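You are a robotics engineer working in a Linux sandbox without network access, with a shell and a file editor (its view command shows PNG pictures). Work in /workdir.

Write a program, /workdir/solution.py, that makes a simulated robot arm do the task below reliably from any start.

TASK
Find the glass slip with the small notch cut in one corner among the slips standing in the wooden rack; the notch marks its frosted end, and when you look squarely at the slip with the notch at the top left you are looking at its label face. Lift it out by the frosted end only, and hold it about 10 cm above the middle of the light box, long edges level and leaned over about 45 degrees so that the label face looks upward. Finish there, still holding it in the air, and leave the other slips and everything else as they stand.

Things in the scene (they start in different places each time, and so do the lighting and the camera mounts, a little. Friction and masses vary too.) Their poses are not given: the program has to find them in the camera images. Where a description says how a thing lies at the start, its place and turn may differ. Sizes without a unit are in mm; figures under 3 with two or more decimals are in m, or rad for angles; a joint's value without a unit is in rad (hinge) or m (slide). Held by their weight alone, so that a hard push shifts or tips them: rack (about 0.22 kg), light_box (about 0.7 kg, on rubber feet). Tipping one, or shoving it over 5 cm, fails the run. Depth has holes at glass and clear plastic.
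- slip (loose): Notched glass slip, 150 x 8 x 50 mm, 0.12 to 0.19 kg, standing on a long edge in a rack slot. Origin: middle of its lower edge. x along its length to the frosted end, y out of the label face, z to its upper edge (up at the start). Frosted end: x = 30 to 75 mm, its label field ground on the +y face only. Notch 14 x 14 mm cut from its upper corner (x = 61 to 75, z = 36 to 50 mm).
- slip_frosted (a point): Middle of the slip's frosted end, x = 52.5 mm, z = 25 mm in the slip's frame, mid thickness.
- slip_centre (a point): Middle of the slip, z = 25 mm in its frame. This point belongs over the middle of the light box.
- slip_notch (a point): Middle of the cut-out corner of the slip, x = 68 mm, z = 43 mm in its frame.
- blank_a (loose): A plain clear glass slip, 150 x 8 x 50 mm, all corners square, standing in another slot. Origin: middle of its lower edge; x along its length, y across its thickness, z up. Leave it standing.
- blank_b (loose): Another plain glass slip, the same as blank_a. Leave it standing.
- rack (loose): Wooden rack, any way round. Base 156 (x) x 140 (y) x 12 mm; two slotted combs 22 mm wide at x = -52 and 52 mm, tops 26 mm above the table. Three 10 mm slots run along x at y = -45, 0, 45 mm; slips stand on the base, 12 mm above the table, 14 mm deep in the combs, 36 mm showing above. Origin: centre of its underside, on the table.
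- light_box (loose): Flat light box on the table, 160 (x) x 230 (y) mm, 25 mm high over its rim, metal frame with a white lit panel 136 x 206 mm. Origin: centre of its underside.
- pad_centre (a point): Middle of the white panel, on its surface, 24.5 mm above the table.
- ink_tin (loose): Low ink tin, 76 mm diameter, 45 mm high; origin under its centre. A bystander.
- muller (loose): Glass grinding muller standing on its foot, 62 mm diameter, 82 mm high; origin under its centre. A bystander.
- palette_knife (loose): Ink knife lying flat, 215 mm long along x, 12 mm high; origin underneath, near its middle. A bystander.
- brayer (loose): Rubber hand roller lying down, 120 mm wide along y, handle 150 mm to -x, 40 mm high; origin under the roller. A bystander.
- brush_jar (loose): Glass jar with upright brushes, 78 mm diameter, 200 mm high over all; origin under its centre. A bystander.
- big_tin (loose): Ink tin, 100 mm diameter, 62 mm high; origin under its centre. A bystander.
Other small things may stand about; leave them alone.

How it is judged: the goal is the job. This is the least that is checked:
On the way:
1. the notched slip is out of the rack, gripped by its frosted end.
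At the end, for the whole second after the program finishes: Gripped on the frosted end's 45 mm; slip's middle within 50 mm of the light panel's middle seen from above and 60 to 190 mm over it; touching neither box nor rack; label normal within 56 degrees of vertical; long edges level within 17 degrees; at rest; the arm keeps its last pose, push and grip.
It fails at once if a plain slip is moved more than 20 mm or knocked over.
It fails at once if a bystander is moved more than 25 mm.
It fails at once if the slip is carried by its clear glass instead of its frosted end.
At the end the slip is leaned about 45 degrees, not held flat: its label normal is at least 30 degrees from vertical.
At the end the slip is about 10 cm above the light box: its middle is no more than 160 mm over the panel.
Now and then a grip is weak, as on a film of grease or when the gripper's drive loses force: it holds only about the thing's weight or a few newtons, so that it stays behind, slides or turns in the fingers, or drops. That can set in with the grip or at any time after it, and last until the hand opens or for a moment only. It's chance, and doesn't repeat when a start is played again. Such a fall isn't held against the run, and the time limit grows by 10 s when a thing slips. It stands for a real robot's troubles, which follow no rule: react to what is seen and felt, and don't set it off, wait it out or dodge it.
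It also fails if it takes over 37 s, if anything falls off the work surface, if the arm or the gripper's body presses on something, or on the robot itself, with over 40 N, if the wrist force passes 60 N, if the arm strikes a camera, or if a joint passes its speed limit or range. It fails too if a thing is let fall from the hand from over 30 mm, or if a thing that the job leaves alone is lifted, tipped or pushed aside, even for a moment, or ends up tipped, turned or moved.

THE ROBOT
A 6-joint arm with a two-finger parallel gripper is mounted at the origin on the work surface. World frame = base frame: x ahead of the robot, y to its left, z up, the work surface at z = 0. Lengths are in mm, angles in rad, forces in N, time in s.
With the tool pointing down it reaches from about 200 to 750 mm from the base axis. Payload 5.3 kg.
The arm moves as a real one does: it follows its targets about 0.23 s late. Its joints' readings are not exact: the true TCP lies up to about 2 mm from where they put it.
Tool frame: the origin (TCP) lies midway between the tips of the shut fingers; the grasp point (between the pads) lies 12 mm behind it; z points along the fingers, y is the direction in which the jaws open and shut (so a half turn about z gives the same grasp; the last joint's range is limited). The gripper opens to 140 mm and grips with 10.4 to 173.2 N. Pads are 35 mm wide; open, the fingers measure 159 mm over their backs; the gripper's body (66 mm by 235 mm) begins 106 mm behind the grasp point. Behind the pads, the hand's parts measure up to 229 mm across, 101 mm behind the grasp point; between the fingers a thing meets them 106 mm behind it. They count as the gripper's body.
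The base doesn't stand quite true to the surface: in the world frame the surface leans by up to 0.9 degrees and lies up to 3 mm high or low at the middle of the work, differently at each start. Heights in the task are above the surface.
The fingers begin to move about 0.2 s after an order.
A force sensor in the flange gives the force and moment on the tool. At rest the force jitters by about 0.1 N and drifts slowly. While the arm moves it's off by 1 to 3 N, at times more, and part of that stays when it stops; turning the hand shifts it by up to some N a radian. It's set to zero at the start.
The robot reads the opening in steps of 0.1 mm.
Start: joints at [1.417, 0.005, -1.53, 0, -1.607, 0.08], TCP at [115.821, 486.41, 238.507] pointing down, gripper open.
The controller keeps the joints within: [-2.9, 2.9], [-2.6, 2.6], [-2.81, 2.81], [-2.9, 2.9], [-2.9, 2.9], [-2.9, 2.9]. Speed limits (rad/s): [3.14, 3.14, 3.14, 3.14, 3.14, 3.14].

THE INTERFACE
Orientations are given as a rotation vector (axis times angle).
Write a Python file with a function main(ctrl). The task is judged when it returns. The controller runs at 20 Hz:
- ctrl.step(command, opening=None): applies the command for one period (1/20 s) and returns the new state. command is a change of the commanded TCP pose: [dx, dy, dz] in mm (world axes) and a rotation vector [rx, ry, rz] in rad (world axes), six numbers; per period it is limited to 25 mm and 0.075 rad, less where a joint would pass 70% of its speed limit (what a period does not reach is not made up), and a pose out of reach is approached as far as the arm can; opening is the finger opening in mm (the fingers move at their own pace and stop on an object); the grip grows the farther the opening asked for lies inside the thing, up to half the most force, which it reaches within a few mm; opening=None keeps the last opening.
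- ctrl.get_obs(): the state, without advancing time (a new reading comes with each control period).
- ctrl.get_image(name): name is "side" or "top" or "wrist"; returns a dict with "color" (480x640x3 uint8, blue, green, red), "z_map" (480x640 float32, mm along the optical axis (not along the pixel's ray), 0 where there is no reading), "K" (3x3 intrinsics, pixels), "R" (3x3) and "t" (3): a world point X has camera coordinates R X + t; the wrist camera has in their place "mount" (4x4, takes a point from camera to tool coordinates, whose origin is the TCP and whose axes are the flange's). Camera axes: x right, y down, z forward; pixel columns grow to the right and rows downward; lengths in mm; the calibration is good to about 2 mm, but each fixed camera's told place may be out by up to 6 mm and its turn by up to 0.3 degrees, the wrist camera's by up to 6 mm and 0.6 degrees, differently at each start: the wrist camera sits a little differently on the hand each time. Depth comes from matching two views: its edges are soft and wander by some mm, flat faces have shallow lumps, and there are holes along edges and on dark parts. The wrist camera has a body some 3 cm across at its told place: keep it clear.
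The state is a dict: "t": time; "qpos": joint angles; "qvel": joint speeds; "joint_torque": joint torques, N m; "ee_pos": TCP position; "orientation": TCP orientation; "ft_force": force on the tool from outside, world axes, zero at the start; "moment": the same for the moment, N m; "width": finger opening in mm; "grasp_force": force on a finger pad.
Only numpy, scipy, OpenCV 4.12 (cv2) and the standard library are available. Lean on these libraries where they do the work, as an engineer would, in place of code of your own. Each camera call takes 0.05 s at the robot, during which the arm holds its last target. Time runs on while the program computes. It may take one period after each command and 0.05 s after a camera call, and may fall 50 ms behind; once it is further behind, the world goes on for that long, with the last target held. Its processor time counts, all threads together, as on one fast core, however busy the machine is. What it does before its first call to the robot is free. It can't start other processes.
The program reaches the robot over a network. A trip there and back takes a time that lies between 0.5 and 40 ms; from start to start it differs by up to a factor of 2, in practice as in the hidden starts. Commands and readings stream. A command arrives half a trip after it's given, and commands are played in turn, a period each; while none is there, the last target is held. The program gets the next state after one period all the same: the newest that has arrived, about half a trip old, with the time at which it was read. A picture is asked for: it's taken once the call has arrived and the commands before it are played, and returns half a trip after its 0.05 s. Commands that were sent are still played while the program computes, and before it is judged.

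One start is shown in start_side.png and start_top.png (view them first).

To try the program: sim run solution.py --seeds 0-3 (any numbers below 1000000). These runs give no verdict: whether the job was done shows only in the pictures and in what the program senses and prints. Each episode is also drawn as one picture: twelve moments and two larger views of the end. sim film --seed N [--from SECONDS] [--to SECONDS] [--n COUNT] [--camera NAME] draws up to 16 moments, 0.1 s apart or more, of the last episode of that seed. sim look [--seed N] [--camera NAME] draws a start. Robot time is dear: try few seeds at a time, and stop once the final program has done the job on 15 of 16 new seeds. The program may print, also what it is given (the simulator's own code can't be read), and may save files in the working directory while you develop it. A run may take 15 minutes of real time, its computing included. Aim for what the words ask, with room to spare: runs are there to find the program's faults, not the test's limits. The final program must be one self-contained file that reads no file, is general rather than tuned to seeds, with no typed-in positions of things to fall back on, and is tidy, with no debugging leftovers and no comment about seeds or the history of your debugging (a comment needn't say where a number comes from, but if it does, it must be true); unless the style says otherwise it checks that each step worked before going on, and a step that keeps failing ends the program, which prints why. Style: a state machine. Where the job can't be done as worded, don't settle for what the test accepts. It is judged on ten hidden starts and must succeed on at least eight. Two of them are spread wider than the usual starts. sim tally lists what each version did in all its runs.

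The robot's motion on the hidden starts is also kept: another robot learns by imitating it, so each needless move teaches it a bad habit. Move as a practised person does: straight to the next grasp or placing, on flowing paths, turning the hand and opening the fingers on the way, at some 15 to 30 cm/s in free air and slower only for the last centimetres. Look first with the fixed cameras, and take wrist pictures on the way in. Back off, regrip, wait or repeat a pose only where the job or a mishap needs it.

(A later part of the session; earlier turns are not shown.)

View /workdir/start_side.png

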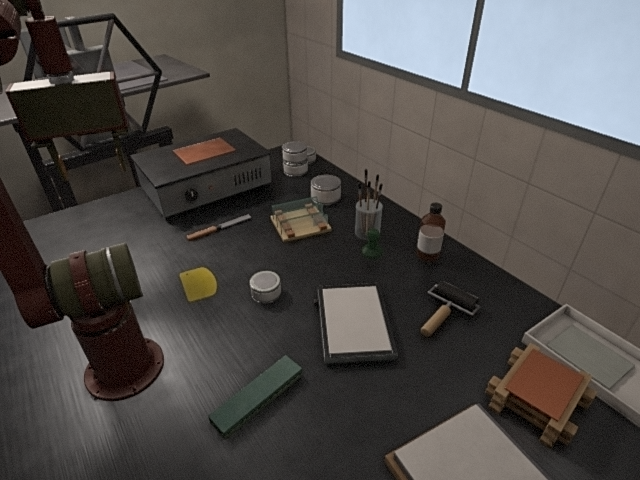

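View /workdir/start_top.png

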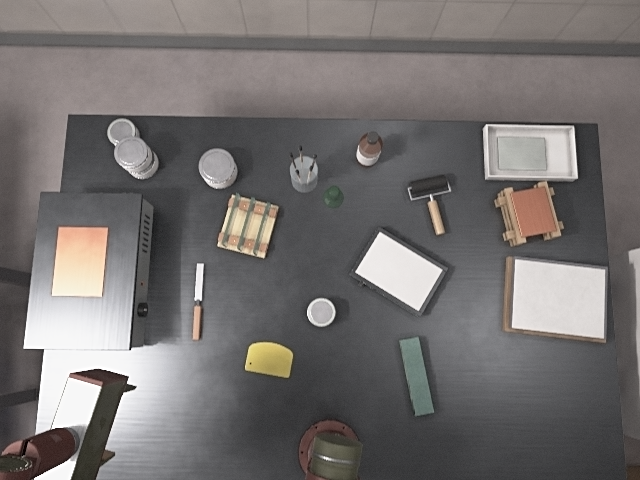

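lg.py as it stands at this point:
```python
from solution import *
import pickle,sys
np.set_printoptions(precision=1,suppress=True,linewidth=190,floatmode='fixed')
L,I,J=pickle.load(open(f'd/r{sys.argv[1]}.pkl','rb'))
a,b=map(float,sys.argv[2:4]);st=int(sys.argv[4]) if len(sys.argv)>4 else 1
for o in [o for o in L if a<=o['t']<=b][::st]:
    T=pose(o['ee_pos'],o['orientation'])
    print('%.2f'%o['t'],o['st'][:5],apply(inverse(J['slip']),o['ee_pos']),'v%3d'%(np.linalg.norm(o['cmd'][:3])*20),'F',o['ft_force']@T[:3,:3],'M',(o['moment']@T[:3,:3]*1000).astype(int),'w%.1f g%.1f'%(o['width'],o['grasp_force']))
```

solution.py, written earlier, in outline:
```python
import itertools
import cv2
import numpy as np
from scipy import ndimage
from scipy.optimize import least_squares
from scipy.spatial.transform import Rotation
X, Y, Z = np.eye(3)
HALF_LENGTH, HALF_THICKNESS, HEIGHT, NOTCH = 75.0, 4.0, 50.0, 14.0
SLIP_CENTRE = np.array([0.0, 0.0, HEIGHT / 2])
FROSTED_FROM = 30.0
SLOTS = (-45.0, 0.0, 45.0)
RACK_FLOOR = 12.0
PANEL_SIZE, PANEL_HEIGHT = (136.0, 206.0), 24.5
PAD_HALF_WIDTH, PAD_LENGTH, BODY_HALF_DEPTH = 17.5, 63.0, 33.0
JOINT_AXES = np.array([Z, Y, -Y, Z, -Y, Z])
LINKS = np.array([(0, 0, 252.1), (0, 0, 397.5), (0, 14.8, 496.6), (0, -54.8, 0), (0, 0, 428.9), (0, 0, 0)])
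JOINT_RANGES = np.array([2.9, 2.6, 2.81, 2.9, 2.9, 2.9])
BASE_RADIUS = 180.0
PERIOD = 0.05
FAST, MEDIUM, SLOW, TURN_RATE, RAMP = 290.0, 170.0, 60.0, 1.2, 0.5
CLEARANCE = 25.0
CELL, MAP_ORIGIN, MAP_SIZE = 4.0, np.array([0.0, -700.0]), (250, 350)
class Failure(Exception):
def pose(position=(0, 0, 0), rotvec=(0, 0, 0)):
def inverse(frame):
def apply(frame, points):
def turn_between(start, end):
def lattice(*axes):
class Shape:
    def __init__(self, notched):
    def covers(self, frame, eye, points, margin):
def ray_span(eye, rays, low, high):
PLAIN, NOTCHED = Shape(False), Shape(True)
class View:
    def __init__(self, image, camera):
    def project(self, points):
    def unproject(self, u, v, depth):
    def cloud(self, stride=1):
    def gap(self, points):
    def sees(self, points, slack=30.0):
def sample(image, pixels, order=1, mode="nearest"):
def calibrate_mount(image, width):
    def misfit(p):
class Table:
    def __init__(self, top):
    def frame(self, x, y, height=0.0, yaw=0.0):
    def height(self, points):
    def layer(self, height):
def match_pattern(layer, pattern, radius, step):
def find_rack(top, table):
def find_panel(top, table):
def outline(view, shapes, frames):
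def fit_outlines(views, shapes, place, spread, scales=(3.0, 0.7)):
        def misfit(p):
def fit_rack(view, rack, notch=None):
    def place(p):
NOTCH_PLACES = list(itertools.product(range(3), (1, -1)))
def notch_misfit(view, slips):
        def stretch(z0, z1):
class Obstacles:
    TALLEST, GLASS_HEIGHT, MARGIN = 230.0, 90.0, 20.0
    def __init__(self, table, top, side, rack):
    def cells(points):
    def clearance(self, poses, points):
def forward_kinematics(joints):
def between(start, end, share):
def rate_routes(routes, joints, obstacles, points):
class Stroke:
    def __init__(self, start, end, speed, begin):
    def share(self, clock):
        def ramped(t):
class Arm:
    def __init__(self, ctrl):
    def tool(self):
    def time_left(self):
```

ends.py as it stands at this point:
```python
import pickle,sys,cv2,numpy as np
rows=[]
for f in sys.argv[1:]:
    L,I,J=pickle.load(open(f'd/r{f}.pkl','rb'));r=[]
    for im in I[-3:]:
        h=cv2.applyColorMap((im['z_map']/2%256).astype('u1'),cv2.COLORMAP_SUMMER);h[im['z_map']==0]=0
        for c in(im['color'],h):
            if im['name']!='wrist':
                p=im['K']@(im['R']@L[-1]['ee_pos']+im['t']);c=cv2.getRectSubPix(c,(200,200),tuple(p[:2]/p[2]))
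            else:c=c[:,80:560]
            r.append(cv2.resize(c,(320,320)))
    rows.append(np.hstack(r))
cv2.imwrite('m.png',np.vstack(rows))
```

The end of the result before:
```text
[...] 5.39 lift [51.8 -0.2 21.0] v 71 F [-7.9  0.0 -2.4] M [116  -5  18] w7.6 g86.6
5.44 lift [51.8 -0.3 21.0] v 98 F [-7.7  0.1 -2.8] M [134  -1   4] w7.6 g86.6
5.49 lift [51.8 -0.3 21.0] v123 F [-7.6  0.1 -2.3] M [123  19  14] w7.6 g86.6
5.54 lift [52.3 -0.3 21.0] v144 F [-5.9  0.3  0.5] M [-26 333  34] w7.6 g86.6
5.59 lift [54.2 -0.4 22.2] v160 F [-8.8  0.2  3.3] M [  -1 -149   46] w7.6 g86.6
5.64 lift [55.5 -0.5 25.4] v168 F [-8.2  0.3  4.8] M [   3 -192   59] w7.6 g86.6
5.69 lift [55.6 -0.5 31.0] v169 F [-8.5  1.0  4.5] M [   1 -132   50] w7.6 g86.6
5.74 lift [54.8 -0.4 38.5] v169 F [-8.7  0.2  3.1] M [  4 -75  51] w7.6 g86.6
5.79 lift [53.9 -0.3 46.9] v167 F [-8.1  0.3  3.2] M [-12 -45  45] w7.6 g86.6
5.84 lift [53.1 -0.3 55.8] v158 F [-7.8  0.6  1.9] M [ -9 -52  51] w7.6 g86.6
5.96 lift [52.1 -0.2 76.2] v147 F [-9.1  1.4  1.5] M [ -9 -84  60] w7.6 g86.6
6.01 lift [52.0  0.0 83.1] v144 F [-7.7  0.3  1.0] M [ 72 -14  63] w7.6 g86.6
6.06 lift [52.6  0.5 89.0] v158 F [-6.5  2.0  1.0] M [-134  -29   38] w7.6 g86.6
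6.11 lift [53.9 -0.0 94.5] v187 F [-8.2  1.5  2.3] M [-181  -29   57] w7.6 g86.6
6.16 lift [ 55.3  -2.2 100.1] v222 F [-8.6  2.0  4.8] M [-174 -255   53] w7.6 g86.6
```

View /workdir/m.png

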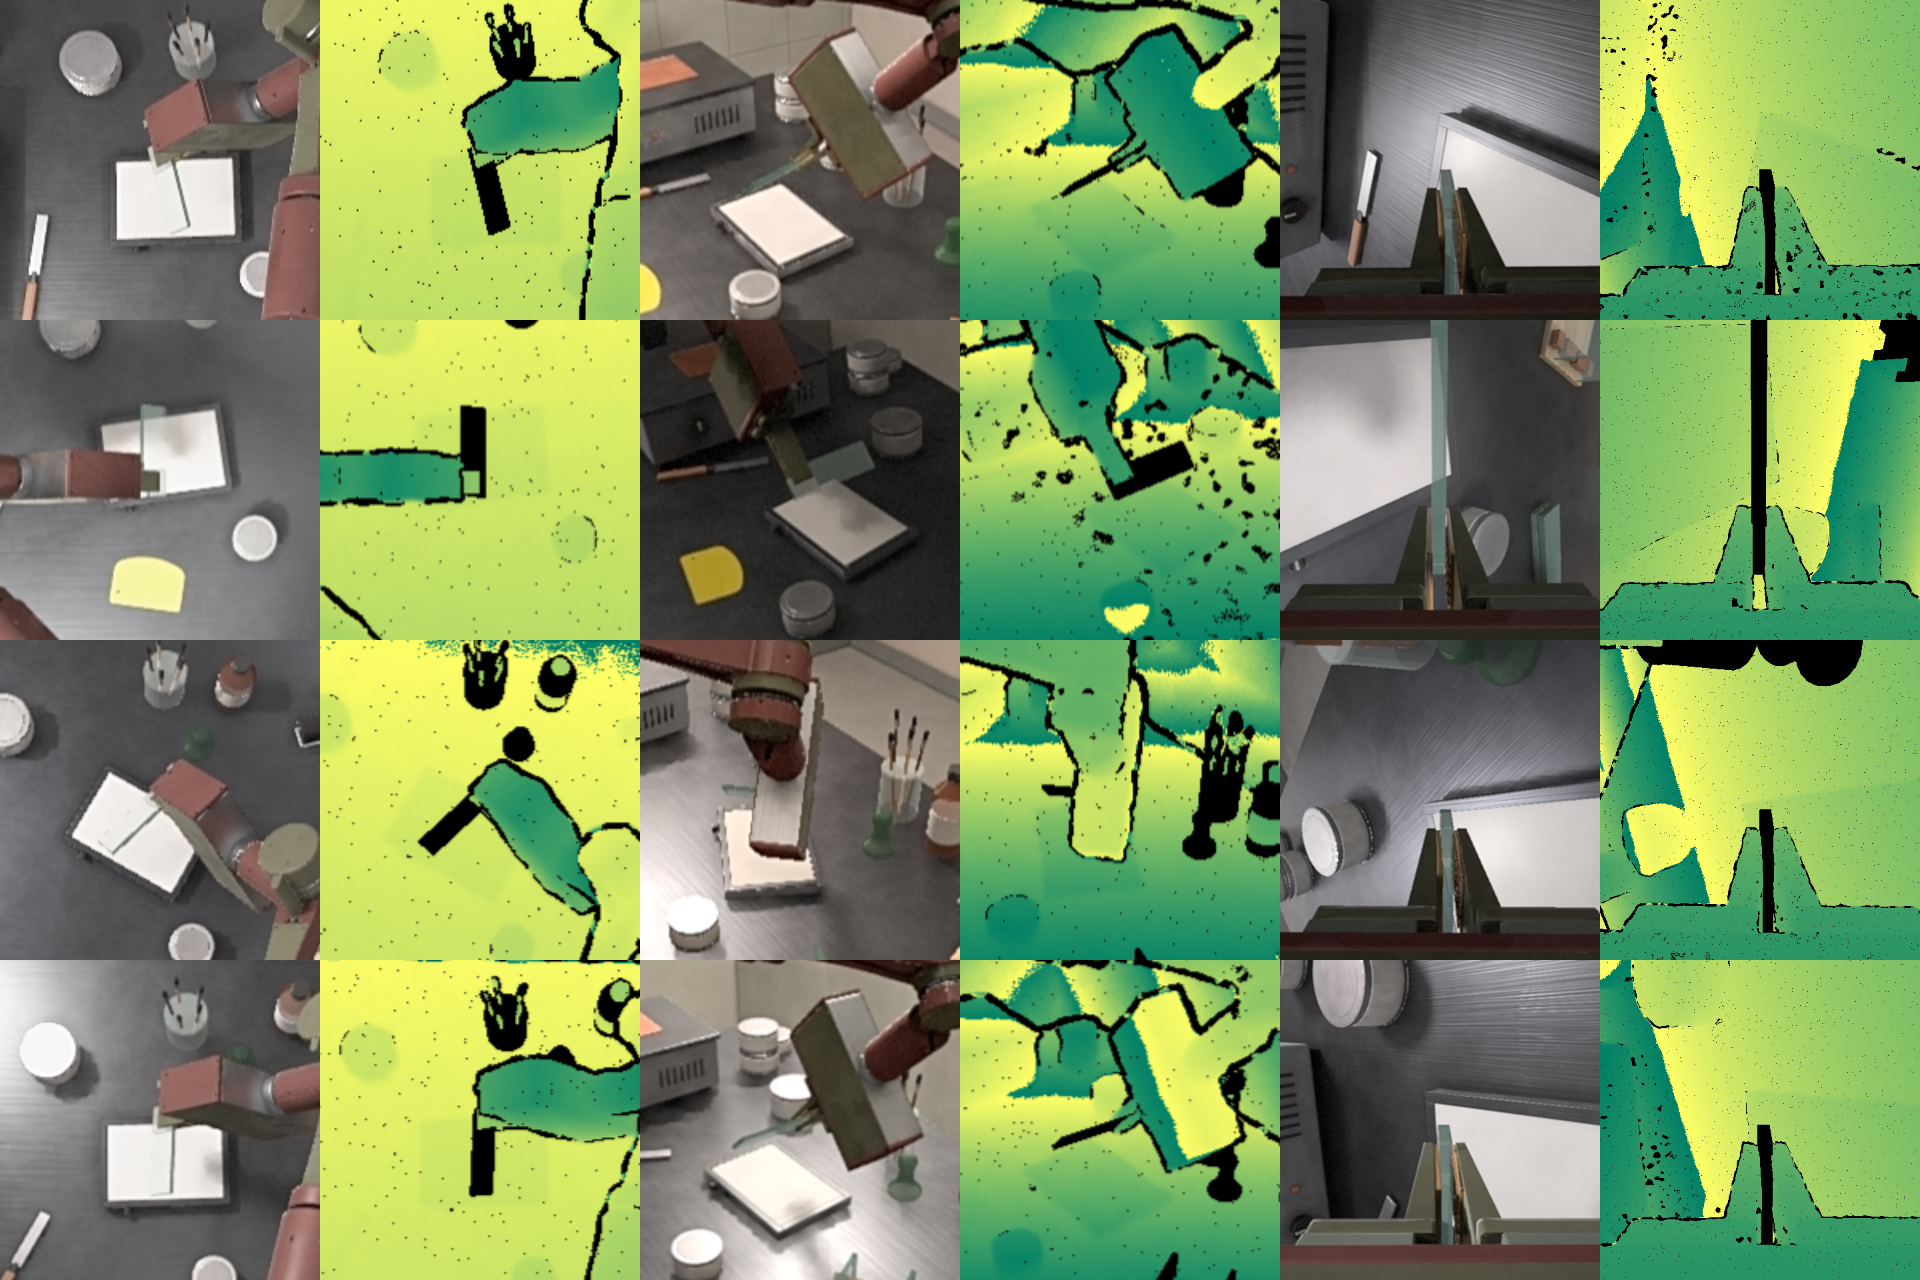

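```bash
cd /workdir; cat > ev.py <<'E'
from solution import *
import pickle,sys
np.set_printoptions(precision=1,suppress=True,linewidth=190,floatmode='fixed')
def mkview(im,J):
    if im['name']=='wrist':
        a,b=im['after'],im['before'];return View(im,between(pose(a['ee_pos'],a['orientation']),pose(b['ee_pos'],b['orientation']),.05/max(a['t']-b['t'],.05))@J['mount'])
    T=np.eye(4);T[:3,:3]=im['R'];T[:3,3]=im['t'];return View(im,inverse(T))
if __name__=='__main__':
  for f in sys.argv[1:]:
    L,I,J=pickle.load(open(f'd/r{f}.pkl','rb'))
    slot,end=NOTCH_PLACES[np.argmin(J['misfit'])]
    V0=[mkview(i,J) for i in I[:2]];V=[mkview(i,J) for i in I[-3:]]
    print(f,end=' ')
    for v0,v in zip(V0,V):
        r,sl,q=fit_rack(v0,J['rack'],(slot,end));bl=[inverse(r)@s for i,s in enumerate(sl) if i!=slot]
        p,q=fit_outlines([v],[PLAIN]*2,lambda p:[r@pose((p[0],p[1],0),p[2]*Z)@b for b in bl],[5,5,.05])
        print('rack',p*[1,1,57],'%.2f'%q,end=' ')
    o=I[-1]['after'];T=pose(o['ee_pos'],o['orientation']);S=T@inverse(J['grip'])
    pl=lambda p:[pose(p[:3])@S@pose(SLIP_CENTRE,p[3:])@pose(-SLIP_CENTRE)]
    p,q=fit_outlines(V[:1],[NOTCHED],pl,[8,8,1,.02,.3,.02]);F=pl(p)[0]
    pw,qw=fit_outlines(V[2:],[NOTCHED],lambda p:[S@pose((p[0],p[1],0))],[5,5])
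    print('| centre',apply(F,SLIP_CENTRE)-J['panel'],'lean %.0f level %.1f q %.2f'%(np.degrees(np.arccos(F[2,1])),np.degrees(np.arcsin(F[2,0])),q),'| inhand',pw,'%.2f'%qw)
E
python3 ev.py 33826 57046 22402 42517; sim run dev.py --seeds 4-13 | grep -v -e study -e drawn
```

```text
33826 rack [-0.5  2.6  0.1] 1.00 rack [-0.6  2.7 -0.2] 1.00 | centre [  3.5   0.3 100.6] lean 45 level 0.2 q 1.00 | inhand [-0.4  0.2] 0.97
57046 rack [-0.0  0.0  0.1] 1.00 rack [-0.1 -0.1  0.0] 0.91 | centre [ -5.1   6.9 100.7] lean 46 level 0.8 q 1.00 | inhand [ 0.0 -0.3] 0.96
22402 rack [ 0.0  2.0 -0.2] 1.00 rack [0.0 2.2 0.1] 0.98 | centre [  6.2   2.1 100.8] lean 45 level -0.3 q 1.00 | inhand [0.0 0.5] 0.97
42517 rack [-0.7  2.2  0.2] 1.00 rack [0.2 2.2 0.1] 1.00 | centre [ -1.0  -4.3 100.7] lean 46 level 0.8 q 1.00 | inhand [0.0 0.3] 1.00
seed 4: ran (9.6 s, 0.23 s of it while the program computed)
  peaks (forces smoothed over 0.04 s; joint_speed as a share of its limit): {'wrist_N': 3.58, 'joint_speed': 0.26}
  printed:
    survey@0.0 
    end 8.1 q [-0.08  0.32 -1.6   0.8  -1.38 -0.3 ] w 7.638000000000001 f 86.6
    /workdir/d/r42558.pkl
seed 5: ran (10.59 s, 0.26 s of it while the program computed)
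  peaks (forces smoothed over 0.04 s; joint_speed as a share of its limit): {'wrist_N': 3.88, 'joint_speed': 0.27}
  printed:
    survey@0.0 
    end 9.1 q [ 0.09  0.35 -1.55  0.83 -1.28 -0.17] w 7.638000000000001 f 86.6
    /workdir/d/r41443.pkl
seed 6: ran (9.47 s, 0.25 s of it while the program computed)
  peaks (forces smoothed over 0.04 s; joint_speed as a share of its limit): {'wrist_N': 3.79, 'joint_speed': 0.28}
  printed:
    survey@0.0 
    end 8.0 q [ 0.04  0.33 -1.57  0.76 -1.49 -0.39] w 7.638000000000001 f 86.6
    /workdir/d/r19609.pkl
seed 7: ran (9.13 s, 0.25 s of it while the program computed)
  peaks (forces smoothed over 0.04 s; joint_speed as a share of its limit): {'wrist_N': 4.42, 'joint_speed': 0.27}
  printed:
    survey@0.0 
    end 7.7 q [ 0.32 -0.26 -2.23  0.36 -0.42  1.09] w 7.638000000000001 f 86.6
    /workdir/d/r37715.pkl
seed 8: ran (9.51 s, 0.28 s of it while the program computed)
  peaks (forces smoothed over 0.04 s; joint_speed as a share of its limit): {'wrist_N': 3.89, 'joint_speed': 0.31}
  printed:
    survey@0.0 
    end 8.0 q [-0.07  0.31 -1.61  0.8  -1.37 -0.3 ] w 7.638000000000001 f 86.6
    /workdir/d/r8949.pkl
seed 9: ran (8.7 s, 0.24 s of it while the program computed)
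  peaks (forces smoothed over 0.04 s; joint_speed as a share of its limit): {'wrist_N': 3.23, 'joint_speed': 0.26}
  printed:
    survey@0.0 
    end 7.2 q [-0.79  0.08 -1.87  0.86 -0.94  0.08] w 0.402 f 0.0
    /workdir/d/r52043.pkl
seed 10: ran (8.79 s, 0.27 s of it while the program computed)
  peaks (forces smoothed over 0.04 s; joint_speed as a share of its limit): {'wrist_N': 3.42, 'joint_speed': 0.25}
  printed:
    survey@0.0 
    end 7.3 q [-0.28  0.36 -1.55  0.75 -1.52 -0.44] w 7.638000000000001 f 86.6
    /workdir/d/r13653.pkl
seed 11: ran (8.35 s, 0.21 s of it while the program computed)
  peaks (forces smoothed over 0.04 s; joint_speed as a share of its limit): {'wrist_N': 3.76, 'joint_speed': 0.18}
  printed:
    survey@0.0 
    end 6.9 q [ 0.11  0.31 -1.75 -0.72 -1.46  0.6 ] w 7.638000000000001 f 86.6
    /workdir/d/r55240.pkl
seed 12: ran (9.62 s, 0.21 s of it while the program computed)
  peaks (forces smoothed over 0.04 s; joint_speed as a share of its limit): {'wrist_N': 3.93, 'joint_speed': 0.28}
  printed:
    survey@0.0 
    end 8.2 q [ 0.06 -0.66 -2.46  0.53 -0.68 -2.34] w 7.638000000000001 f 86.6
    /workdir/d/r31223.pkl
seed 13: ran (9.43 s, 0.26 s of it while the program computed)
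  peaks (forces smoothed over 0.04 s; joint_speed as a share of its limit): {'wrist_N': 4.19, 'joint_speed': 0.4}
  printed:
    survey@0.0 
    end 8.0 q [-0.06  0.3  -1.61  0.8  -1.37 -0.28] w 7.638000000000001 f 86.6
    /workdir/d/r48876.pkl
10 run
```

```bash
cd /workdir; python3 ev.py 42558 41443 19609 37715 8949 52043 13653 55240 31223 48876; python3 lg.py 52043 3.7 7.3; sim film --seed 9 --from 4.2 --to 7.2 --n 12 --camera wrist
```

```bash
cd /workdir; ls -t pics | head -12; cp pics/$(ls -t pics | head -1) m.png; cp pics/film_*_9.png /tmp/; cp $(ls -tr pics/film_*_9.png | head -1) m2.png
```

View /workdir/m.png

View /workdir/m2.png

```text
42558 rack [ 0.3 -0.0  0.0] 1.00 rack [-0.0  0.1 -0.1] 0.93 | centre [ -5.7  -1.6 100.4] lean 46 level -1.1 q 1.00 | inhand [0.0 0.5] 0.96
41443 rack [-0.2  1.6 -0.1] 1.00 rack [-0.0  1.4  0.1] 0.99 | centre [ -0.9  -1.0 100.5] lean 45 level 0.6 q 1.00 | inhand [0.1 0.3] 1.00
19609 rack [-0.8  3.0  0.1] 1.00 rack [-0.0  2.9 -0.0] 1.00 | centre [ -4.6  -3.1 100.5] lean 46 level 1.4 q 1.00 | inhand [-0.2  0.5] 0.93
37715 rack [-0.3  2.2  0.1] 1.00 rack [ 0.6  3.0 -0.3] 0.96 | centre [ -1.5  -0.4 100.6] lean 45 level -0.7 q 1.00 | inhand [-1.4  0.3] 0.96
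8949 rack [0.5 2.2 0.2] 1.00 rack [ 0.2  1.8 -0.2] 0.94 | centre [ -0.3  -2.9 100.4] lean 45 level 1.6 q 1.00 | inhand [0.4 0.3] 1.00
52043 rack [ 0.1  0.2 -0.0] 1.00 rack [-0.1  0.3  0.1] 0.60 | centre [ 13.1 -75.6 100.9] lean 45 level -37.7 q 0.37 | inhand [-6.5  2.1] 0.00
13653 rack [0.3 1.9 1.0] 1.00 rack [0.7 3.2 0.5] 1.00 | centre [ -0.7   2.1 100.7] lean 45 level 0.6 q 1.00 | inhand [1.8 0.8] 0.84
55240 rack [ 0.1 -0.9  0.3] 1.00 rack [-0.1 -0.8  0.6] 0.98 | centre [ -9.0  -0.4 100.7] lean 45 level -0.3 q 1.00 | inhand [ 0.7 -0.4] 0.97
31223 rack [-0.5  3.2  0.1] 1.00 rack [ 0.3  3.1 -0.0] 1.00 | centre [  3.5   1.9 100.7] lean 45 level 0.6 q 1.00 | inhand [ 0.3 -0.3] 1.00
48876 rack [0.2 2.0 0.3] 1.00 rack [-0.4  2.2  0.2] 0.99 | centre [  3.4   3.2 100.5] lean 46 level -0.8 q 1.00 | inhand [0.3 0.3] 1.00
3.73 desce [52.3  1.4 27.9] v  0 F [-4.1  3.9  1.7] M [  7  41 -87] w36.0 g0.0
3.77 close [52.2  1.1 25.5] v  0 F [-3.2  3.6  2.0] M [ 52  52 -98] w36.0 g0.0
3.83 close [52.3  0.6 23.8] v  0 F [-3.2  3.4  2.0] M [ -6  54 -99] w36.0 g0.0
3.88 close [52.4  0.3 22.7] v  0 F [-2.9  3.8  0.7] M [ 21  57 -82] w36.0 g0.0
3.92 close [52.4  0.3 22.1] v  0 F [-3.3  3.4  0.6] M [ 45  47 -91] w36.0 g0.0
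3.98 close [52.4  0.2 21.6] v  0 F [-3.3  3.3  0.3] M [ 34  45 -88] w31.1 g0.0
4.03 close [52.4  0.2 21.3] v  0 F [-3.5  1.9  0.3] M [ 18  64 -73] w19.7 g0.0
4.08 close [52.4  0.1 21.1] v  0 F [-2.8  2.5  1.4] M [-628  118 -446] w7.8 g30.8
4.12 close [52.4  0.1 21.1] v  0 F [-3.8  1.8 -1.0] M [  74 -121  -36] w7.6 g86.6
4.17 lift [52.4  0.1 21.0] v  1 F [-4.0  1.9 -1.2] M [ 104 -137  -45] w7.6 g86.6
4.22 lift [52.4  0.2 21.1] v  9 F [-3.9  1.9 -1.3] M [  90 -126  -46] w7.6 g86.6
4.28 lift [52.4  0.1 21.0] v 25 F [-2.9  2.3  0.6] M [-54 134 -87] w7.8 g48.6
4.33 lift [52.4  0.2 21.0] v 46 F [-3.2  1.7  0.3] M [ 62  98 -50] w7.9 g9.8
4.38 lift [52.5  0.2 21.1] v 71 F [-3.5  1.8  0.6] M [ 65  74 -79] w8.0 g6.6
4.42 lift [52.4  0.2 21.0] v 98 F [-3.3  1.9  0.5] M [ 55  93 -81] w8.0 g6.3
4.47 lift [52.4  0.1 21.0] v123 F [-3.3  1.6  0.6] M [ 58  90 -76] w8.0 g6.3
4.53 lift [51.9 -0.1 21.1] v144 F [-2.6  1.9  1.7] M [115 190 -64] w8.0 g6.3
4.58 lift [50.1 -1.0 22.2] v160 F [-3.9  1.7  3.1] M [ 66  25 -85] w8.0 g6.3
4.62 lift [49.1 -1.5 25.7] v168 F [-4.3  1.5  3.8] M [423 -21 -46] w8.0 g6.3
4.67 lift [49.3 -1.5 31.6] v169 F [-2.9  3.5  3.1] M [135  53 -40] w8.0 g6.3
4.72 lift [49.8 -1.3 39.0] v169 F [-2.4  3.9  2.2] M [-43  55 -95] w7.9 g6.3
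4.78 lift [50.6 -0.9 47.4] v167 F [-3.6  3.9  2.2] M [   0   67 -106] w7.8 g6.1
4.83 lift [51.3 -0.5 56.2] v158 F [-2.5  3.7  0.9] M [ 36  82 -95] w2.9 g0.0
4.93 lift [52.6 -0.3 75.3] v147 F [-4.6  2.8 -0.4] M [ 36  81 -92] w0.4 g0.0
4.98 lift [53.1 -0.6 82.4] v145 F [-3.0  3.4  0.1] M [ 81  73 -91] w0.4 g0.0
5.03 lift [53.4 -1.6 88.6] v159 F [-2.9  2.7  1.7] M [134  47 -80] w0.4 g0.0
5.08 lift [54.0 -3.9 94.4] v187 F [-3.8  0.3  0.6] M [191  14 -85] w0.4 g0.0
5.13 lift [55.1 -7.3 99.9] v222 F [-4.7  2.8  1.0] M [  48   -7 -102] w0.4 g0.0
5.18 lift [ 57.3 -11.0 106.0] v254 F [-4.1  0.5  1.5] M [236  66 -90] w0.4 g0.0
5.23 lift [ 58.7 -16.5 112.0] v278 F [-1.5  0.2 -0.5] M [286 161 -85] w0.4 g0.0
5.28 lift [ 59.5 -24.6 115.9] v288 F [-4.1  2.0  0.1] M [  93 -105 -109] w0.4 g0.0
5.33 lift [ 61.9 -33.9 118.4] v289 F [-3.0  2.6  0.8] M [ 45 -40 -92] w0.4 g0.0
5.38 lift [ 64.8 -44.6 120.1] v289 F [-3.1  2.3  0.5] M [-27 -57 -92] w0.4 g0.0
5.43 lift [ 67.9 -56.4 120.9] v289 F [-3.0  2.3  0.9] M [ -95  -71 -116] w0.4 g0.0
5.48 lift [ 71.1 -69.0 121.3] v289 F [-5.0  3.5  0.1] M [-194 -109 -105] w0.4 g0.0
5.53 lift [ 74.5 -82.0 121.4] v289 F [-4.2  3.3 -1.9] M [-266 -128  -97] w0.4 g0.0
5.58 lift [ 77.9 -95.2 121.3] v289 F [-2.9  3.8 -0.4] M [-327 -121  -91] w0.4 g0.0
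5.63 lift [  81.4 -108.8  121.0] v289 F [-3.1  4.0 -0.1] M [-400 -174 -106] w0.4 g0.0
5.68 lift [  84.9 -122.4  120.7] v289 F [-2.8  6.8 -0.0] M [-465 -169 -115] w0.4 g0.0
5.73 lift [  88.4 -136.1  120.3] v289 F [-1.2  6.2 -0.4] M [-540 -187  -95] w0.4 g0.0
5.78 lift [  91.9 -149.8  119.8] v289 F [-2.8  5.8  0.2] M [-579 -204 -108] w0.4 g0.0
5.83 lift [  95.5 -163.5  119.4] v289 F [-3.8  4.9  0.3] M [-666 -221 -127] w0.4 g0.0
5.88 lift [  99.0 -177.3  118.9] v289 F [-3.3  3.4  0.9] M [-718 -208 -114] w0.4 g0.0
5.93 lift [ 102.6 -191.1  118.5] v289 F [-4.0  4.5 -1.4] M [-778 -209 -119] w0.4 g0.0
5.98 lift [ 106.2 -204.8  118.0] v289 F [-2.5  4.0  0.1] M [-836 -245 -125] w0.4 g0.0
6.03 lift [ 109.8 -218.7  117.5] v289 F [-2.5  3.6  0.4] M [-894 -234 -115] w0.4 g0.0
6.08 lift [ 113.5 -232.5  117.1] v289 F [-2.5  4.4  0.2] M [-945 -236 -123] w0.4 g0.0
6.13 lift [ 117.1 -246.3  116.7] v289 F [-3.1  5.2  1.5] M [-1018  -217  -128] w0.4 g0.0
6.18 lift [ 120.9 -260.1  117.0] v289 F [-4.6  6.5  1.5] M [-1145  -241  -136] w0.4 g0.0
6.23 lift [ 124.8 -274.1  118.4] v289 F [-3.6  5.4 -1.9] M [-1174  -293  -119] w0.4 g0.0
6.28 lift [ 129.0 -288.1  119.7] v288 F [-3.0  5.4 -1.7] M [-1137  -211  -129] w0.4 g0.0
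6.33 lift [ 133.0 -302.0  120.3] v278 F [-3.5  6.1 -1.4] M [-1209  -204  -115] w0.4 g0.0
6.38 lift [ 136.8 -315.9  120.4] v254 F [-3.1  7.4 -0.1] M [-1298  -180  -140] w0.4 g0.0
6.43 lift [ 140.5 -329.7  120.3] v220 F [-3.1  6.1 -0.6] M [-1353  -149  -123] w0.4 g0.0
6.48 lift [ 144.1 -343.2  120.0] v178 F [-1.2  5.3 -0.4] M [-1414  -112  -113] w0.4 g0.0
6.53 lift [ 147.5 -356.1  119.9] v133 F [-4.1  5.9  0.1] M [-1460   -57  -125] w0.4 g0.0
6.58 lift [ 150.6 -368.1  119.7] v 89 F [-2.8  7.6 -1.2] M [-1534   -23  -126] w0.4 g0.0
6.63 lift [ 153.3 -378.9  119.6] v 51 F [-3.2  6.5 -0.7] M [-1565    35  -105] w0.4 g0.0
6.68 lift [ 155.4 -388.0  119.4] v 21 F [-2.0  8.1 -1.2] M [-1584    58  -111] w0.4 g0.0
6.73 lift [ 157.1 -395.5  119.2] v  4 F [-1.2  7.6 -2.2] M [-1608    70  -121] w0.4 g0.0
6.78 lift [ 158.3 -401.2  118.9] v  0 F [-1.4  7.2 -1.7] M [-1596    24  -120] w0.4 g0.0
6.83 lift [ 159.5 -405.7  118.3] v  0 F [-1.8  6.7 -2.1] M [-1620    70  -123] w0.4 g0.0
6.88 lift [ 160.2 -408.8  117.1] v  0 F [-1.0  6.6 -2.1] M [-1589    70  -106] w0.4 g0.0
6.93 lift [ 160.3 -410.5  115.3] v  0 F [-1.1  5.9 -2.2] M [-1619    22  -102] w0.4 g0.0
6.98 lift [ 160.2 -411.4  113.7] v  0 F [-2.3  6.5 -2.9] M [-1623     8  -106] w0.4 g0.0
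7.03 lift [ 160.1 -412.0  112.3] v  0 F [-1.5  7.4 -2.1] M [-1604    -3  -115] w0.4 g0.0
7.08 lift [ 160.1 -412.3  111.2] v  0 F [-1.4  6.6 -1.1] M [-1610     7  -107] w0.4 g0.0
7.13 lift [ 160.0 -412.5  110.3] v  0 F [-1.8  6.8 -1.4] M [-1613   -12  -109] w0.4 g0.0
7.18 lift [ 160.0 -412.5  109.6] v  0 F [-1.1  5.9 -1.7] M [-1606   -12  -109] w0.4 g0.0
7.23 lift [ 160.0 -412.6  109.1] v  0 F [-1.7  6.8 -1.5] M [-1594   -13  -127] w0.4 g0.0
picture: /workdir/pics/part_0_9.png
```

```text
part_0_9.png
film_24_13.png
film_24_12.png
film_24_11.png
film_24_10.png
film_24_9.png
film_24_8.png
film_24_7.png
film_24_6.png
film_24_5.png
film_24_4.png
film_14_3.png
```

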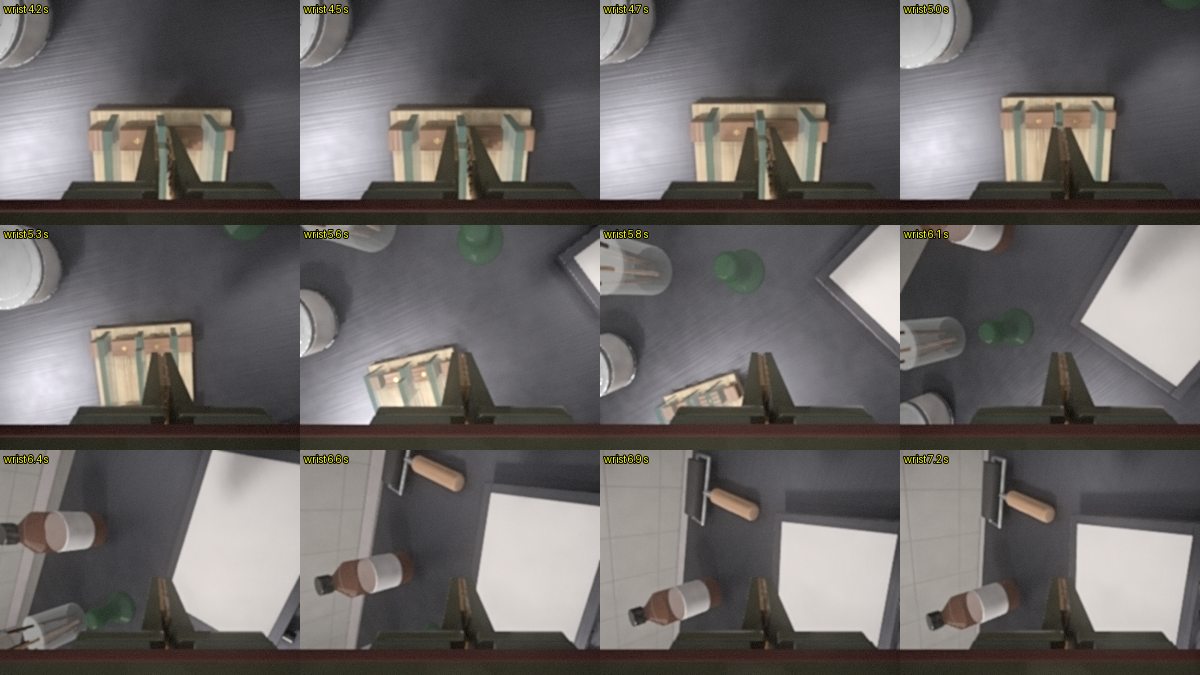

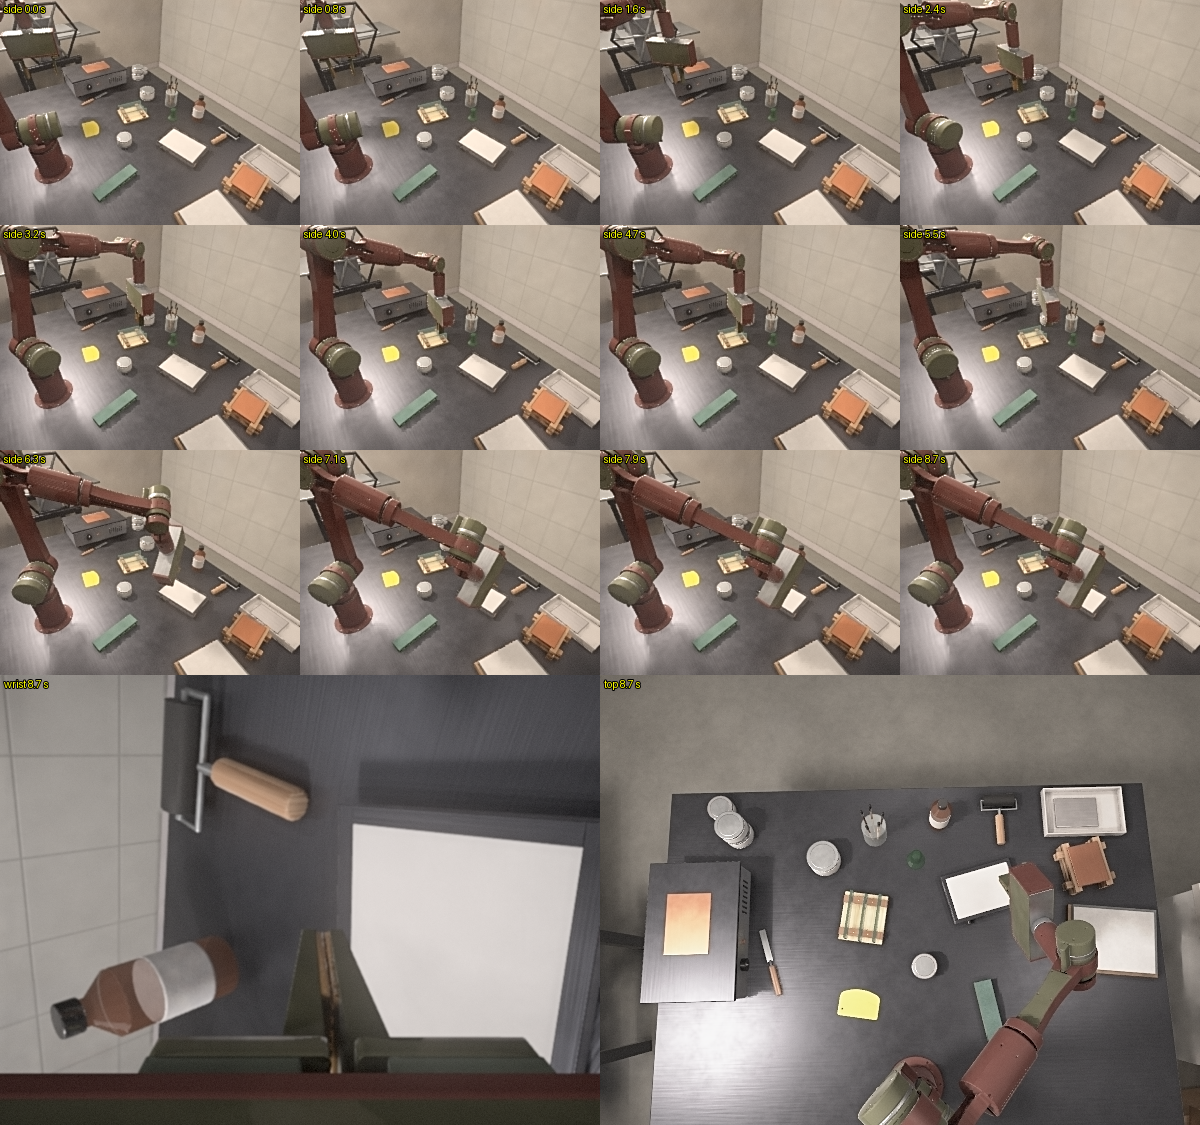

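```bash
cd /workdir; cat > jl.py <<'E'
from solution import *
import pickle,sys
np.set_printoptions(precision=1,suppress=True,linewidth=190,floatmode='fixed')
L,I,J=pickle.load(open(f'd/r{sys.argv[1]}.pkl','rb'))
a,b=map(float,sys.argv[2:4])
o=I[0]['before'];T=pose(o['ee_pos'],o['orientation']);q=o['qpos'][None]
for o in L:
    T[:3,:3]=pose(rotvec=o['cmd'][3:])[:3,:3]@T[:3,:3];T[:3,3]+=o['cmd'][:3]
    for _ in range(3):
        F,Jc=forward_kinematics(q);q=q+np.linalg.solve(Jc[0],np.r_[(T-F[0])[:3,3],turn_between(F[0],T)])
    o['qc']=q[0]
q0=[o for o in L if o['st']=='close'][0]['qc'];print(q0)
for o in L:
    if a<=o['t']<=b:print('%.2f'%o['t'],(o['qc']-q0)[[0,1,2,4]]*1000,(o['qpos']-q0)[[0,1,2,4]]*1000,apply(inverse(J['slip']),o['ee_pos']),o['joint_torque'][[1,2,4]])
E
python3 jl.py 22402 4.4 6.1;python3 jl.py 57046 5.1 6.0
```

```text
[-0.6  0.1 -1.8  0.0 -1.2  1.1]
4.48 [ -1.0  -3.0  13.7 -16.8] [  0.7 -25.3  45.8 -66.0] [53.8  4.1 54.2] [-15.5  17.8   4.2]
4.53 [-0.7 -0.3  8.8 -9.1] [  0.7 -20.1  38.1 -53.9] [53.7  3.8 47.9] [-14.8  17.3   4.4]
4.58 [-0.4  0.5  4.6 -4.1] [  0.7 -15.6  31.3 -43.3] [53.5  3.4 42.4] [-14.5  16.8   4.4]
4.63 [-0.2  0.4  1.6 -1.3] [  0.7 -11.5  25.0 -33.6] [53.4  3.1 37.5] [-15.0  16.8   4.3]
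4.68 [-0.0  0.1  0.2 -0.2] [  0.7  -8.2  19.2 -25.1] [53.2  2.6 33.1] [-15.5  16.9   4.2]
4.73 [-0.0 -0.0  0.0 -0.0] [  0.7  -5.8  14.1 -18.2] [52.9  1.9 29.5] [-15.6  17.1   4.2]
4.78 [0.0 0.0 0.0 0.0] [  0.7  -4.2   9.9 -12.8] [52.7  1.4 26.7] [-15.4  17.2   4.2]
4.83 [0.0 0.0 0.0 0.0] [ 0.7 -3.1  6.7 -8.8] [52.5  1.0 24.7] [-15.1  17.1   4.2]
4.88 [-0.0  0.0  0.0  0.0] [ 0.7 -2.4  4.5 -6.1] [52.4  0.6 23.3] [-14.9  16.8   4.1]
4.93 [-0.0 -0.0  0.0  0.0] [ 0.7 -2.0  3.0 -4.2] [52.3  0.5 22.4] [-14.6  16.6   4.2]
4.98 [0.0 0.0 0.0 0.0] [ 0.7 -1.7  2.0 -3.0] [52.2  0.3 21.8] [-14.4  16.4   4.1]
5.03 [-0.0 -0.0  0.0  0.0] [ 0.7 -1.5  1.3 -2.1] [52.2  0.3 21.4] [-14.4  16.4   4.2]
5.08 [-0.0  0.0  0.0  0.0] [ 0.7 -1.4  0.8 -1.5] [52.2  0.2 21.1] [-14.3  16.3   4.1]
5.13 [0.0 0.0 0.0 0.0] [ 0.7 -1.4  0.6 -1.3] [52.2  0.1 21.0] [-14.3  16.3   4.3]
5.18 [0.0 0.0 0.0 0.0] [ 0.7 -1.4  0.5 -1.2] [52.2  0.1 21.0] [-13.7  15.2   4.5]
5.23 [-0.0 -0.1  0.1 -0.1] [ 0.7 -1.4  0.5 -1.2] [52.2  0.1 21.0] [-13.5  14.9   4.6]
5.28 [-0.0 -0.5  0.6 -1.1] [ 0.7 -1.4  0.6 -1.2] [52.2  0.2 21.0] [-13.4  14.6   4.7]
5.33 [-0.0 -1.8  2.0 -3.8] [ 0.7 -1.4  0.5 -1.2] [52.1  0.1 21.0] [-13.7  14.6   4.7]
5.38 [-0.1 -4.1  4.5 -8.6] [ 0.7 -1.4  0.5 -1.2] [52.1  0.1 21.0] [-15.3  15.3   4.3]
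5.43 [ -0.2  -7.5   8.6 -16.1] [ 0.7 -1.4  0.5 -1.2] [52.2  0.1 21.0] [-19.1  17.6   3.1]
5.48 [ -0.3 -12.1  14.2 -26.3] [ 0.7 -1.4  0.5 -1.2] [52.2  0.1 21.0] [-26.0  22.2   0.6]
5.53 [ -0.4 -17.7  21.4 -39.1] [ 0.7 -1.4  0.5 -1.1] [52.2  0.2 21.0] [-37.1  29.9  -3.7]
5.58 [ -0.6 -24.0  30.1 -54.1] [ 0.7 -1.4  0.7 -3.3] [51.8 -0.6 21.0] [-52.7  39.1  -5.4]
5.63 [ -0.8 -30.7  40.0 -70.6] [  0.7  -2.3   2.6 -11.6] [50.9 -2.6 22.4] [-55.9  42.2  -4.9]
5.68 [ -1.0 -37.3  50.7 -88.0] [  0.7  -5.7   7.7 -22.7] [50.4 -3.4 26.5] [-54.6  41.5  -4.7]
5.73 [  -1.2  -43.6   61.9 -105.5] [  0.7 -11.0  15.2 -35.5] [50.5 -3.2 32.6] [-53.0  40.8  -4.6]
5.78 [  -1.4  -49.5   73.5 -123.0] [  0.7 -17.4  24.2 -49.7] [50.6 -2.5 40.0] [-51.7  40.2  -4.6]
5.83 [  -1.5  -55.3   84.9 -139.9] [  0.7 -24.4  34.3 -64.8] [50.9 -1.6 48.2] [-50.6  39.8  -4.7]
5.88 [  -0.9  -61.7   94.7 -154.8] [  0.7 -31.3  45.0 -80.6] [51.1 -0.8 56.8] [-49.0  39.0  -4.7]
5.99 [   0.6  -69.4  101.4 -166.3] [   0.7  -45.3   67.5 -114.2] [51.3  0.1 74.5] [-46.7  37.6  -4.3]
6.04 [   3.5  -79.1  104.0 -173.4] [   0.7  -50.7   76.0 -126.9] [51.2  0.3 81.3] [-48.2  38.4  -4.4]
6.09 [   7.8  -91.1  101.9 -175.4] [   0.7  -56.1   83.2 -138.3] [50.6  0.5 87.4] [-49.9  39.0  -4.4]
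[-0.4  0.4 -1.5 -0.0 -1.3 -0.1]
5.14 [-0.0  0.0 -0.0  0.0] [ 0.5 -1.8 -0.3 -0.2] [51.8 -0.2 21.0] [-23.9  16.0   4.4]
5.19 [ 0.0 -0.1  0.1 -0.1] [ 0.6 -1.8 -0.3 -0.2] [51.8 -0.2 21.0] [-23.8  15.8   4.4]
5.24 [ 0.0 -0.4  0.6 -1.0] [ 0.5 -1.8 -0.3 -0.2] [51.8 -0.2 20.9] [-23.6  15.6   4.6]
5.29 [ 0.0 -1.4  2.0 -3.4] [ 0.6 -1.8 -0.3 -0.2] [51.8 -0.2 21.0] [-23.8  15.6   4.5]
5.34 [ 0.0 -3.2  4.7 -7.8] [ 0.6 -1.8 -0.3 -0.2] [51.8 -0.2 21.0] [-25.0  16.5   4.1]
5.39 [  0.0  -5.9   8.8 -14.6] [ 0.5 -1.8 -0.3 -0.1] [51.8 -0.2 21.0] [-27.8  18.9   3.0]
5.44 [  0.0  -9.4  14.5 -23.9] [ 0.5 -1.8 -0.3 -0.2] [51.8 -0.3 21.0] [-33.2  23.7   0.7]
5.49 [  0.0 -13.8  21.9 -35.7] [ 0.6 -1.9 -0.3 -0.2] [51.8 -0.3 21.0] [-41.8  31.7  -3.2]
5.54 [  0.1 -18.7  30.8 -49.5] [ 0.6 -1.8 -0.1 -1.7] [52.3 -0.3 21.0] [-53.9  40.2  -5.5]
5.59 [  0.1 -23.8  41.0 -64.8] [ 0.5 -1.7  2.5 -9.5] [54.2 -0.4 22.2] [-68.7  42.1  -4.4]
5.64 [  0.1 -28.9  52.1 -80.9] [  0.6  -3.0   7.4 -19.9] [55.5 -0.5 25.4] [-70.0  43.6  -4.3]
5.69 [  0.1 -33.6  63.6 -97.3] [  0.5  -6.5  14.8 -31.5] [55.6 -0.5 31.0] [-68.2  42.4  -4.5]
5.74 [   0.1  -38.1   75.5 -113.6] [  0.5 -11.4  24.3 -44.4] [54.8 -0.4 38.5] [-66.2  41.3  -4.6]
5.79 [   0.7  -42.6   87.0 -129.5] [  0.5 -17.0  34.7 -58.4] [53.9 -0.3 46.9] [-64.7  40.6  -4.6]
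5.84 [   3.4  -48.6   95.3 -143.4] [  0.6 -22.9  45.8 -73.3] [53.1 -0.3 55.8] [-63.7  40.2  -4.6]
5.96 [   9.7  -57.3   98.1 -153.8] [   0.6  -36.5   70.9 -107.6] [52.1 -0.2 76.2] [-59.3  37.5  -4.1]
```

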